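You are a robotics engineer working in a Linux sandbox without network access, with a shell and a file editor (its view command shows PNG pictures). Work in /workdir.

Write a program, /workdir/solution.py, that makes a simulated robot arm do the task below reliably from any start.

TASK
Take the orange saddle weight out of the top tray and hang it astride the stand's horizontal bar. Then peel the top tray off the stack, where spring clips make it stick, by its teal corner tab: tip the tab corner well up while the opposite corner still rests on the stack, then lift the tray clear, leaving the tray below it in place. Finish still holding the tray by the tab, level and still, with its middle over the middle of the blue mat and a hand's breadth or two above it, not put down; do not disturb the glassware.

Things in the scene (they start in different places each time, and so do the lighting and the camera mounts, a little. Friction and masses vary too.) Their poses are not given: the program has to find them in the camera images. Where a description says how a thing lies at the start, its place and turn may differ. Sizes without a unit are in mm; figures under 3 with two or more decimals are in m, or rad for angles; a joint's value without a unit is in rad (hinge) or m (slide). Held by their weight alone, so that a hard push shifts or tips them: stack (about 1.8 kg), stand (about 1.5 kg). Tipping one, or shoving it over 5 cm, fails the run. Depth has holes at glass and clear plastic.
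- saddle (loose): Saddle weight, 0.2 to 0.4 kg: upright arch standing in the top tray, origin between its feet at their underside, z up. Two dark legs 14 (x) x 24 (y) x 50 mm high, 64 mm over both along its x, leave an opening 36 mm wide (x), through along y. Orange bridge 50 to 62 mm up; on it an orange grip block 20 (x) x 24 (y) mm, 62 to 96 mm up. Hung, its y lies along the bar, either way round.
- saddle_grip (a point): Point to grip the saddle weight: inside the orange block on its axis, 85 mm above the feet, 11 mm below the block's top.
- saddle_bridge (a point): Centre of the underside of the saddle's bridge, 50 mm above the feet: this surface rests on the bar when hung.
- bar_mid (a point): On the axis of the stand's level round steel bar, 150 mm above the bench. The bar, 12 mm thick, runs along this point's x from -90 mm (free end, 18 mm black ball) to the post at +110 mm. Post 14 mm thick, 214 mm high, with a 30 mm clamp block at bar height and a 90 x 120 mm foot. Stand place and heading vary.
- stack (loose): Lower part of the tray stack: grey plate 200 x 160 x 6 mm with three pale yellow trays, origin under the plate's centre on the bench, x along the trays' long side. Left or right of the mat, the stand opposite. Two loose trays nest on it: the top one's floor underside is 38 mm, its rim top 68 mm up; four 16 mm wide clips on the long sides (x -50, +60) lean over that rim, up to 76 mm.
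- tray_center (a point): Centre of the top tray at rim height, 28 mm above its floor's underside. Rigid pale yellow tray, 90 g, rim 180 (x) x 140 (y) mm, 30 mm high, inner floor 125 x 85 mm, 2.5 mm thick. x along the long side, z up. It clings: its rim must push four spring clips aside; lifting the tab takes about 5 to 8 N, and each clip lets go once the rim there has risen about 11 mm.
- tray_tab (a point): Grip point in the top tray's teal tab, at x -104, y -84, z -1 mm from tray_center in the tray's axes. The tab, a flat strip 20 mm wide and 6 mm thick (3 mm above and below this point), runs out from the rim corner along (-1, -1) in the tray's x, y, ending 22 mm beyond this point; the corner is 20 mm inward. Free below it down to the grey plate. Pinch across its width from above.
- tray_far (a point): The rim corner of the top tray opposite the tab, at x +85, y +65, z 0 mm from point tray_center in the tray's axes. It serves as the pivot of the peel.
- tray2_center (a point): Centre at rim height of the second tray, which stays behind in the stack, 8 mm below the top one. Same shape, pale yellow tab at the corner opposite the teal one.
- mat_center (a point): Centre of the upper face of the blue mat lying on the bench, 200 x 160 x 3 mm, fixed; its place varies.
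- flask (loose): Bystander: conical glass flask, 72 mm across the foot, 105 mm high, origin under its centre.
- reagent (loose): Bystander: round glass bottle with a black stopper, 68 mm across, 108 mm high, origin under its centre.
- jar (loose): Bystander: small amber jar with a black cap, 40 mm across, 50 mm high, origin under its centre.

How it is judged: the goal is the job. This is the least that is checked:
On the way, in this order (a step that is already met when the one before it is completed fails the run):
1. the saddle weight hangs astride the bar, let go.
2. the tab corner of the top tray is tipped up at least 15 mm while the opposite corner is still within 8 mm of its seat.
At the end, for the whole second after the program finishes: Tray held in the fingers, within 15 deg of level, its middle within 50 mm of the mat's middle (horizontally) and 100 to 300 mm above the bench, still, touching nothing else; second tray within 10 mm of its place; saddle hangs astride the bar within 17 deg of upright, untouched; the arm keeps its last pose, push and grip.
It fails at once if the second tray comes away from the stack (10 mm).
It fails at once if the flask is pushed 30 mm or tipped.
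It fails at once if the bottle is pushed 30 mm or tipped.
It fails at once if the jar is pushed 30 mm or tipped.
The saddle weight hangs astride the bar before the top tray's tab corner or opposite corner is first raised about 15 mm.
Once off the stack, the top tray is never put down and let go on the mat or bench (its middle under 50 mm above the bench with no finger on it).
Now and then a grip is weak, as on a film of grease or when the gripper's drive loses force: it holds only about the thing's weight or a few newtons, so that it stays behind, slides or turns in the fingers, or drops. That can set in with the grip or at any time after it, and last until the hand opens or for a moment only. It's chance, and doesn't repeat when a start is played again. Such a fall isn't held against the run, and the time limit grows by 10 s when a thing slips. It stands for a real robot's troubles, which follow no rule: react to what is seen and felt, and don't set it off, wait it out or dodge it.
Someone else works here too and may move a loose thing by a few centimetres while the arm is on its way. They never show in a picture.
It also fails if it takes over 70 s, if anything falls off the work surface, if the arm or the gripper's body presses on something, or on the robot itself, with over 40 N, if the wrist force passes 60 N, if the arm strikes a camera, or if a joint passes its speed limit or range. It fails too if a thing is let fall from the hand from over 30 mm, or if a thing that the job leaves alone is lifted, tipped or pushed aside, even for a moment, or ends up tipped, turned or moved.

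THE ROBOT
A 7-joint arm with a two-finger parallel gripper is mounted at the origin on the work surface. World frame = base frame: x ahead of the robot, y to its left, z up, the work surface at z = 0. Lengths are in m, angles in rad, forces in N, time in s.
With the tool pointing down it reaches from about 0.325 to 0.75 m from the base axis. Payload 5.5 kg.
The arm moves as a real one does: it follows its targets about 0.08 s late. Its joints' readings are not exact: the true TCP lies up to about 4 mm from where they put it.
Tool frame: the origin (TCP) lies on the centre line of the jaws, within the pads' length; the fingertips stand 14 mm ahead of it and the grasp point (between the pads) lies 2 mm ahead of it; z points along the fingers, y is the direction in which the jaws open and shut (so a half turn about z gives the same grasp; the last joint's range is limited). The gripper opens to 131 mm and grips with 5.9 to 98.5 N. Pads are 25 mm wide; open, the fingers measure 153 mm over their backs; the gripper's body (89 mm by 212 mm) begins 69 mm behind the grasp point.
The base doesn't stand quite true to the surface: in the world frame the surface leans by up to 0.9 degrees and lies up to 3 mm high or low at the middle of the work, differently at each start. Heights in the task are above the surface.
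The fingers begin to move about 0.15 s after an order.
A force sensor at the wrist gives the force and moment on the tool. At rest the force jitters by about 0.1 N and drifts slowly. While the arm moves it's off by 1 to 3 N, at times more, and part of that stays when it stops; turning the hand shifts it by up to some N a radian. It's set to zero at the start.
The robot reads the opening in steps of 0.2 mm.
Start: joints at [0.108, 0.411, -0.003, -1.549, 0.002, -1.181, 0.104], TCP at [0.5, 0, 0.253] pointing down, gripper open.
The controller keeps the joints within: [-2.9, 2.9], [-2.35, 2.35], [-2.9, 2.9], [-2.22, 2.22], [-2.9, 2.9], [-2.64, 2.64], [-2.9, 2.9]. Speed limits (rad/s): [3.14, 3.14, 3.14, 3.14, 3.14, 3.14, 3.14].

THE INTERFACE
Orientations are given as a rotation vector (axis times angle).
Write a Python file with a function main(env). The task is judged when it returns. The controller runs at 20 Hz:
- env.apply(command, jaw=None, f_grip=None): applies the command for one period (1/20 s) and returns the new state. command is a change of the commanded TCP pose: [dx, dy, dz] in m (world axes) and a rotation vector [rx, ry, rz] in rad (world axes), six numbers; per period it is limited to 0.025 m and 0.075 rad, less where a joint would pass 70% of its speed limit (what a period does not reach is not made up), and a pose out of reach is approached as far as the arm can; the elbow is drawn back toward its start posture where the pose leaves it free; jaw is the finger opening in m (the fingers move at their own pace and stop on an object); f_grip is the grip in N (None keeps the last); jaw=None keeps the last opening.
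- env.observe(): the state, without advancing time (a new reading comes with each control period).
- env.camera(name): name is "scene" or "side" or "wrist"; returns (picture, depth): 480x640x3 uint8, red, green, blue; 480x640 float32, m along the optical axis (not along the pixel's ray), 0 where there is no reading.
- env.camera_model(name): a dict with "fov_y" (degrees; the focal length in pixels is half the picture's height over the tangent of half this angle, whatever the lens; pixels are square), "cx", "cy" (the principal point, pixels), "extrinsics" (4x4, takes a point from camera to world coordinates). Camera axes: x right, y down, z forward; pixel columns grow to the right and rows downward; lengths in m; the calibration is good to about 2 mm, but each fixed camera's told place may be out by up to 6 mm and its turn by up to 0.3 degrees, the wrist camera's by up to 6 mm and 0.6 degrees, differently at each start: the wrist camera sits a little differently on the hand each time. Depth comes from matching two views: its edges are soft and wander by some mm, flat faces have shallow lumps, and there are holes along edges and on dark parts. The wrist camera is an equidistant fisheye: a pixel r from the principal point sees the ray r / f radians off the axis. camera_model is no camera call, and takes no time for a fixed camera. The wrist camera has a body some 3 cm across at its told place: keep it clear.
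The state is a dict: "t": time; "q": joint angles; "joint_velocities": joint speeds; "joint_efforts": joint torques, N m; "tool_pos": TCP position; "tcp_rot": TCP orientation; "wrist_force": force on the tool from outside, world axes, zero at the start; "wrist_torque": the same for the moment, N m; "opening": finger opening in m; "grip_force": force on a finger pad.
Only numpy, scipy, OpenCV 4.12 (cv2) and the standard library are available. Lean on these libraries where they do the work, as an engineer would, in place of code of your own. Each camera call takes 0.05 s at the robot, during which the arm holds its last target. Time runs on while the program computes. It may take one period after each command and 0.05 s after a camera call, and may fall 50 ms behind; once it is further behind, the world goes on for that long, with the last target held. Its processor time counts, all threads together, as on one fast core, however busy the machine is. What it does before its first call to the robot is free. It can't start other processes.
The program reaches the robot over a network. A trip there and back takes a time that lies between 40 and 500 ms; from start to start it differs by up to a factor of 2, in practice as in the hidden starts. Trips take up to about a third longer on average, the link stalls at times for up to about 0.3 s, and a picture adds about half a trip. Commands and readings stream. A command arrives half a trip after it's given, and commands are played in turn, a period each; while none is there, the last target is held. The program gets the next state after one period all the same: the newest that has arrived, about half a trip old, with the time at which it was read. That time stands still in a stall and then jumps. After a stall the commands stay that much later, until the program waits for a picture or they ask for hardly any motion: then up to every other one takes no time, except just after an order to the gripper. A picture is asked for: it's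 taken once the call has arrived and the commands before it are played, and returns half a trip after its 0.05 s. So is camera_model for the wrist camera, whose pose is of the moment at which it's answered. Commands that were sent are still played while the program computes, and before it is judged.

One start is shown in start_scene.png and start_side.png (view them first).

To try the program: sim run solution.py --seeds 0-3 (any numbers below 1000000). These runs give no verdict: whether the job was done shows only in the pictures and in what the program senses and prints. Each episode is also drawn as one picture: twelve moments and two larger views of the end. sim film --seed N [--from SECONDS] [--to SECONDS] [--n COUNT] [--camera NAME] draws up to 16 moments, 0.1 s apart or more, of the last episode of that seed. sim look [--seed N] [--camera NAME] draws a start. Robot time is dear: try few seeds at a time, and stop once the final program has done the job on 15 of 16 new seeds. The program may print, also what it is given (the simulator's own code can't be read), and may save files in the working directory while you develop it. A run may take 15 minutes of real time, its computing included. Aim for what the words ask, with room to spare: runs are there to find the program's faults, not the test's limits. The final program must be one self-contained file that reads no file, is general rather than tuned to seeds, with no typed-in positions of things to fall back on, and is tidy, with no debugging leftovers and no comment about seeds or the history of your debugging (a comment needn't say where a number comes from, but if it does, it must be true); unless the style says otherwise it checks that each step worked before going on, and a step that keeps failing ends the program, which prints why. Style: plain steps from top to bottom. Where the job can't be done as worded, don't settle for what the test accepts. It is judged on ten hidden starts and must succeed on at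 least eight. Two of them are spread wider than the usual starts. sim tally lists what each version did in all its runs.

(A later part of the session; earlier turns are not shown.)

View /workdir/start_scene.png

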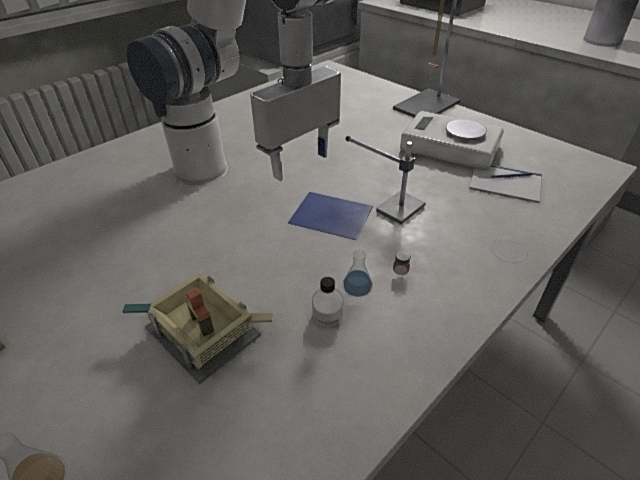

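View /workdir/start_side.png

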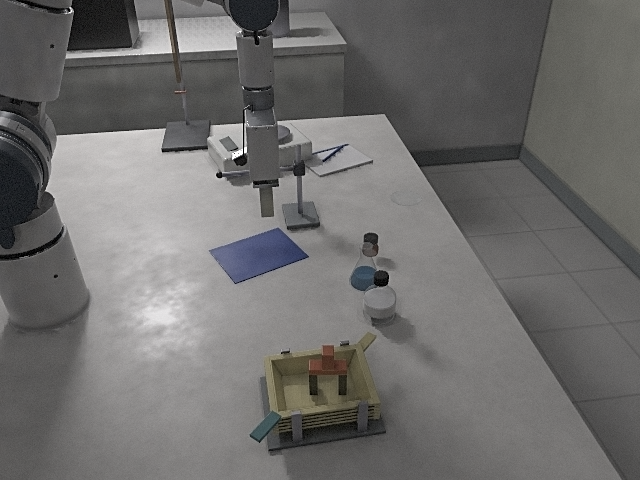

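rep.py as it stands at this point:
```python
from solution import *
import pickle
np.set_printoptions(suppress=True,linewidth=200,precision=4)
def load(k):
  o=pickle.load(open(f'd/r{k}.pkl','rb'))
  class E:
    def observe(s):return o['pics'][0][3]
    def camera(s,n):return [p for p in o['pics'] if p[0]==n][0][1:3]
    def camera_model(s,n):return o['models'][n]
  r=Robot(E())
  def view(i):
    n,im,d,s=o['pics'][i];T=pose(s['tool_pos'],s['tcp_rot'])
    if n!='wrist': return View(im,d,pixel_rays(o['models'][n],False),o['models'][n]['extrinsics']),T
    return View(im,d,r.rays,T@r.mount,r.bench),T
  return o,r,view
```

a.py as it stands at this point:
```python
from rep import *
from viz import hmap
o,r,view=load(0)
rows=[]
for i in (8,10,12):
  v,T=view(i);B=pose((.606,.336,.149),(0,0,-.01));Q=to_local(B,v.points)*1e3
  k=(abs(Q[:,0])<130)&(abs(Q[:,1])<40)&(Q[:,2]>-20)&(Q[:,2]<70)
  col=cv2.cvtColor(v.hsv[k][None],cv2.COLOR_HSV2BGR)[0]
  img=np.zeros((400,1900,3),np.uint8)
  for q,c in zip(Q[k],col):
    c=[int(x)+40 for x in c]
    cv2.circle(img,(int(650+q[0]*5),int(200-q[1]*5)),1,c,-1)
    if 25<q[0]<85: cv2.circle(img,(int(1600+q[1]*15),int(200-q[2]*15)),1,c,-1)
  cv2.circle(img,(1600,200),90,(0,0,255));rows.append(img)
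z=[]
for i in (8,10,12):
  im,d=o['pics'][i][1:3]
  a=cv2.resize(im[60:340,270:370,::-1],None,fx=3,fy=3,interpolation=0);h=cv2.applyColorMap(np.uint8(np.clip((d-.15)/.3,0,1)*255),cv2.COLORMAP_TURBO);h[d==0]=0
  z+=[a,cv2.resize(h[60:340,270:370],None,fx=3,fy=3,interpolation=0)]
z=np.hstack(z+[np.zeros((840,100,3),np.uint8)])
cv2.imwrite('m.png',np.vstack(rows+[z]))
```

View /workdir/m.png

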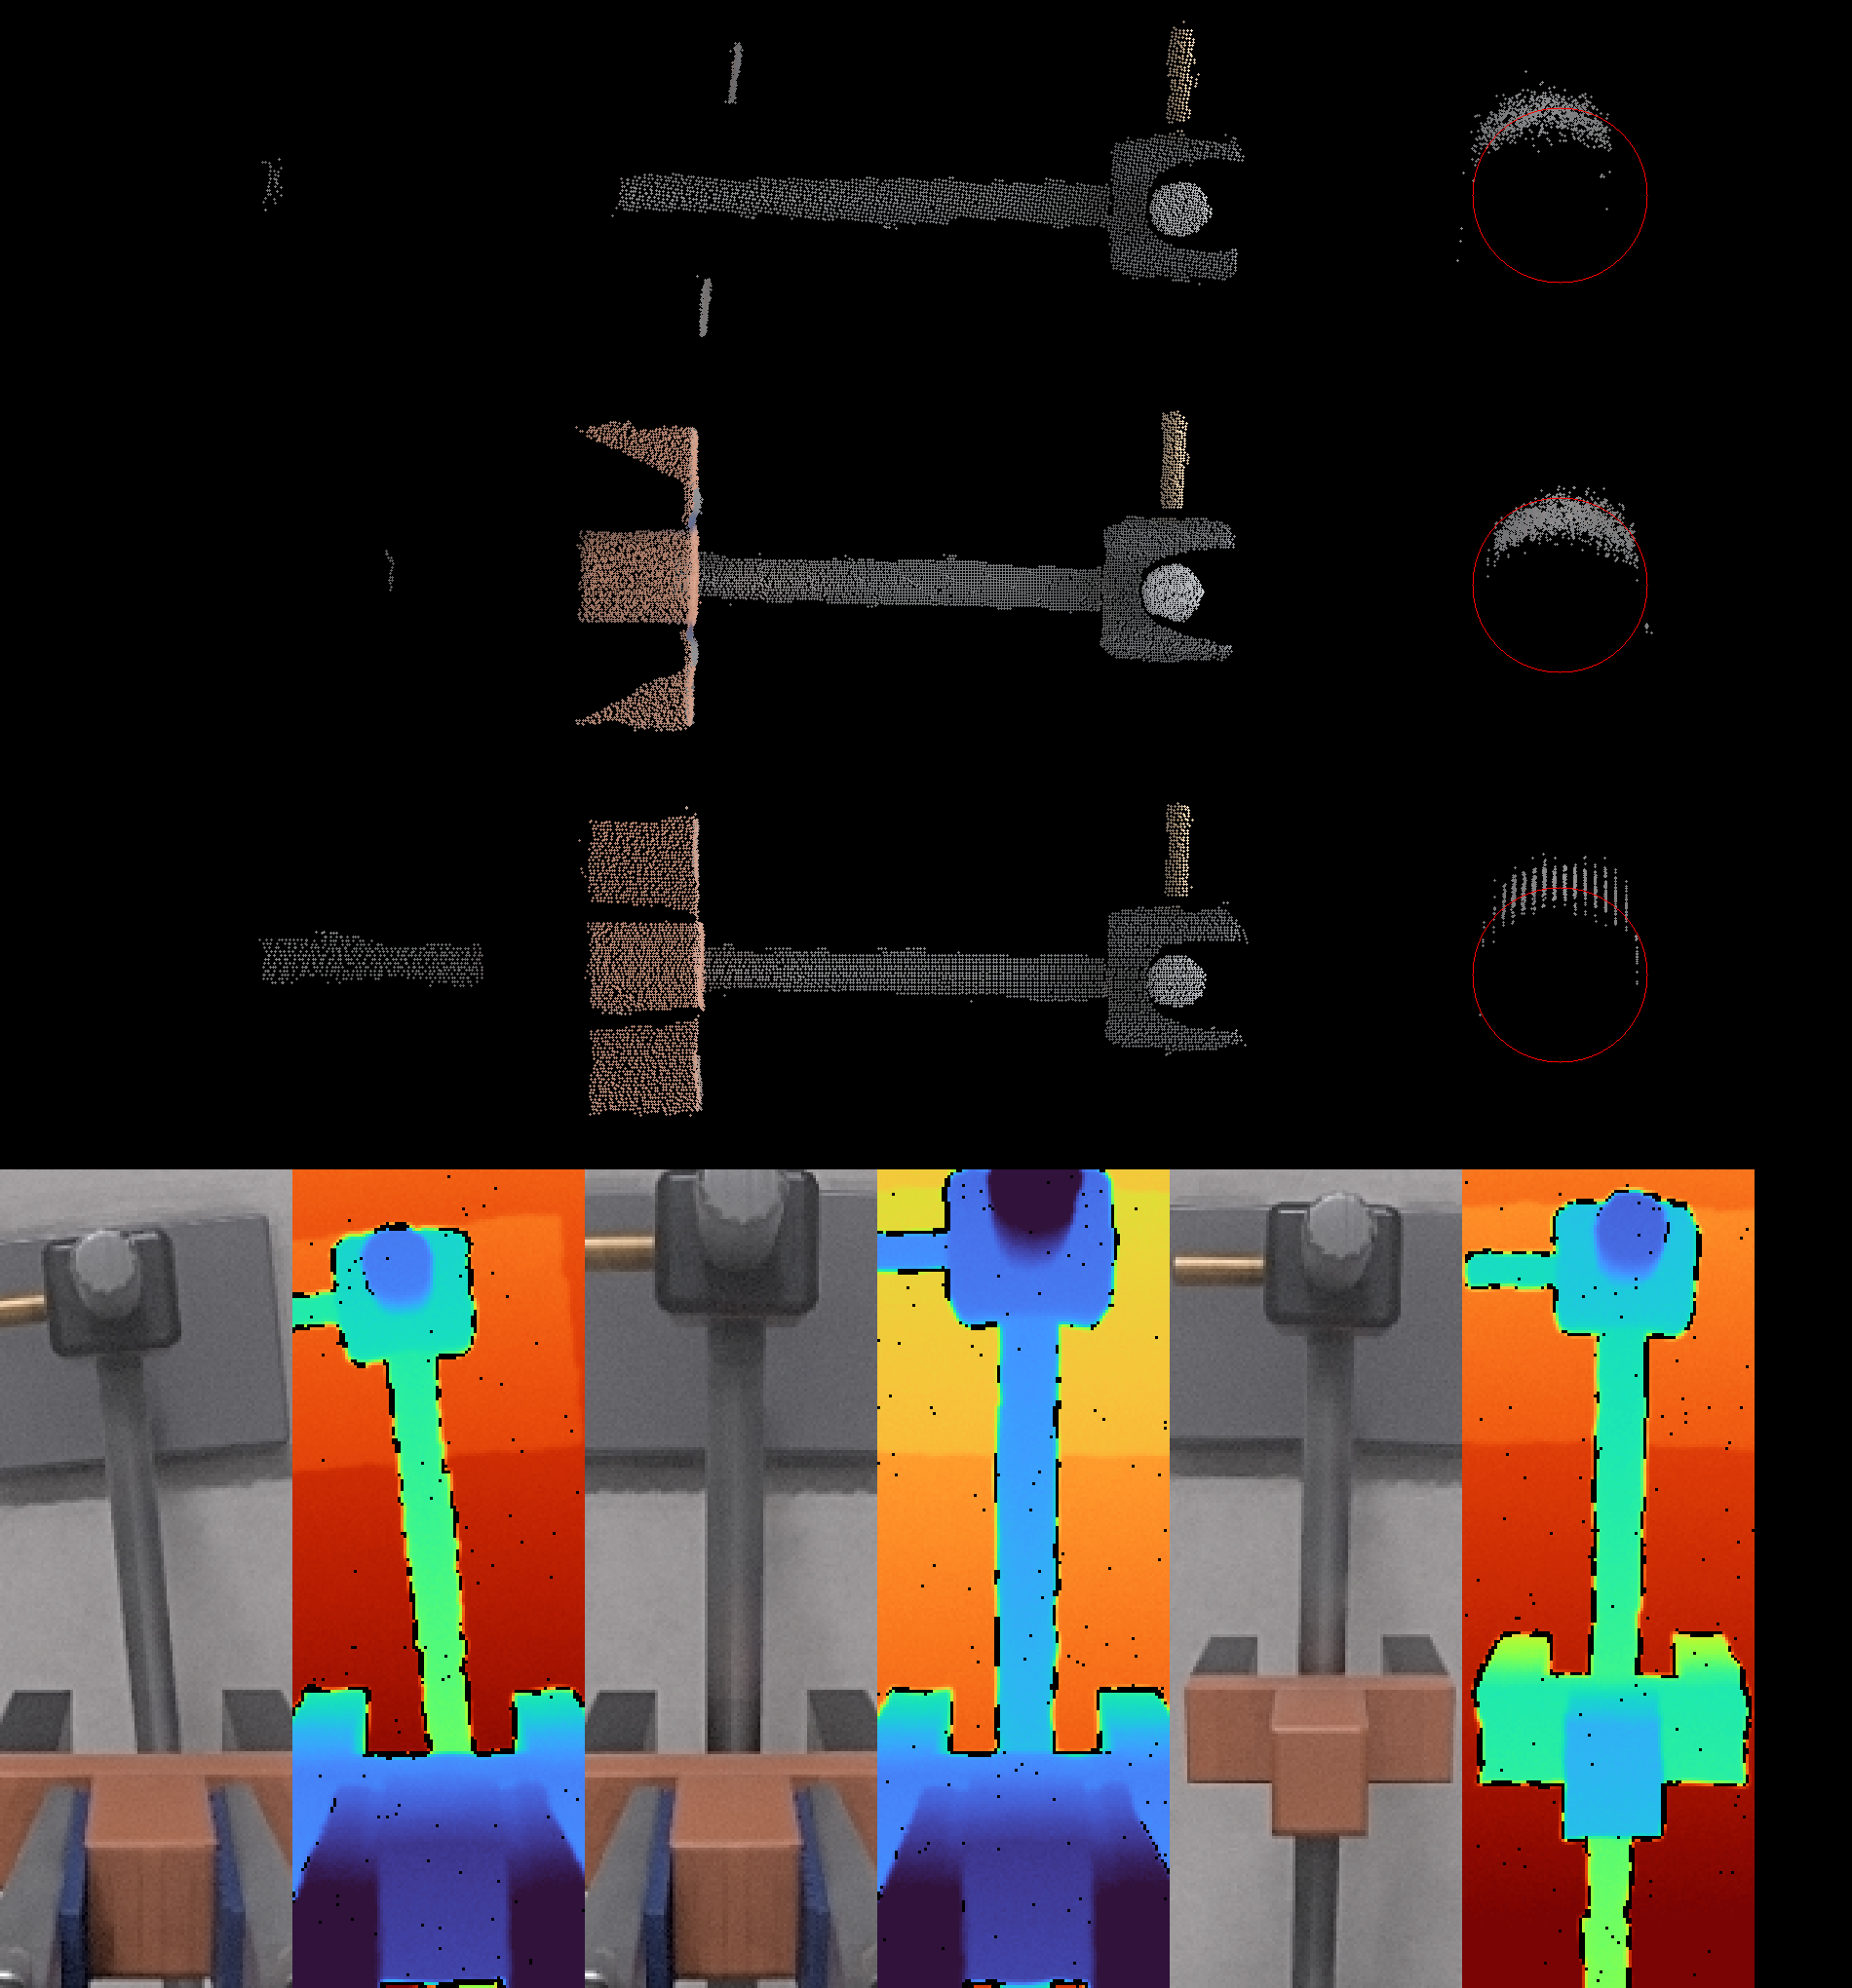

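```bash
cd /workdir; cat > a.py <<'E'
from rep import *
o=pickle.load(open('d/r0.pkl','rb'))
for p in o['pics'][:4]: print(p[3]['t'],p[3]['tool_pos'],p[3]['tcp_rot'])
S=[l[3] for l in o['log']][::4]
def fk(q,x,sg):
    T=np.eye(4);ax='zyzyzyz';d=[(0,0,0),(0,0,x[0]),(0,x[4],0),(x[5],0,x[1]),(x[6],0,0),(0,0,x[2]),(x[7],0,0)]
    for i in range(7):
        T=T@pose(d[i],sg[i]*q[i]*(UP if ax[i]=='z' else np.array([0,1.,0])))
    return T@pose((0,0,x[3]),x[8]*UP)
for sg in ([1,1,1,-1,1,-1,1],[1,1,1,-1,-1,-1,1]):
  f=least_squares(lambda x:np.concatenate([difference(fk(s['q'],x,sg),pose(s['tool_pos'],s['tcp_rot'])) for s in S]),[.3,.4,.4,.3,0,0,0,0,3.])
  print(f.x,np.abs(f.fun).max())
print(np.array([s['q'] for s in S]).min(0),np.array([s['q'] for s in S]).max(0))
E
python3 a.py
```

```text
0.2333 [0.4966 0.0007 0.2501] [-3.1407 -0.0011  0.0111]
0.4 [0.4966 0.0007 0.2501] [-3.1407 -0.001   0.0111]
0.5667 [0.4966 0.0007 0.2501] [-3.1406 -0.0011  0.011 ]
2.2 [ 0.6078 -0.1963  0.2211] [ 2.7445 -1.5207  0.0071]
[ 0.3673  0.497   0.3282  0.3956 -0.0531 -0.0143  0.0622 -0.0354  3.1416] 0.036173762341008775
[ 0.0229  0.4045  0.3305 -0.0689 -0.0552  0.0092  0.0957 -0.0853  3.0626] 0.4800298702936305
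[-0.5416  0.4113 -0.06   -1.7609 -0.3118 -1.5542 -1.4291] [ 0.4514  0.8318  0.4476 -0.8456  0.0341 -0.906   0.8788]
```

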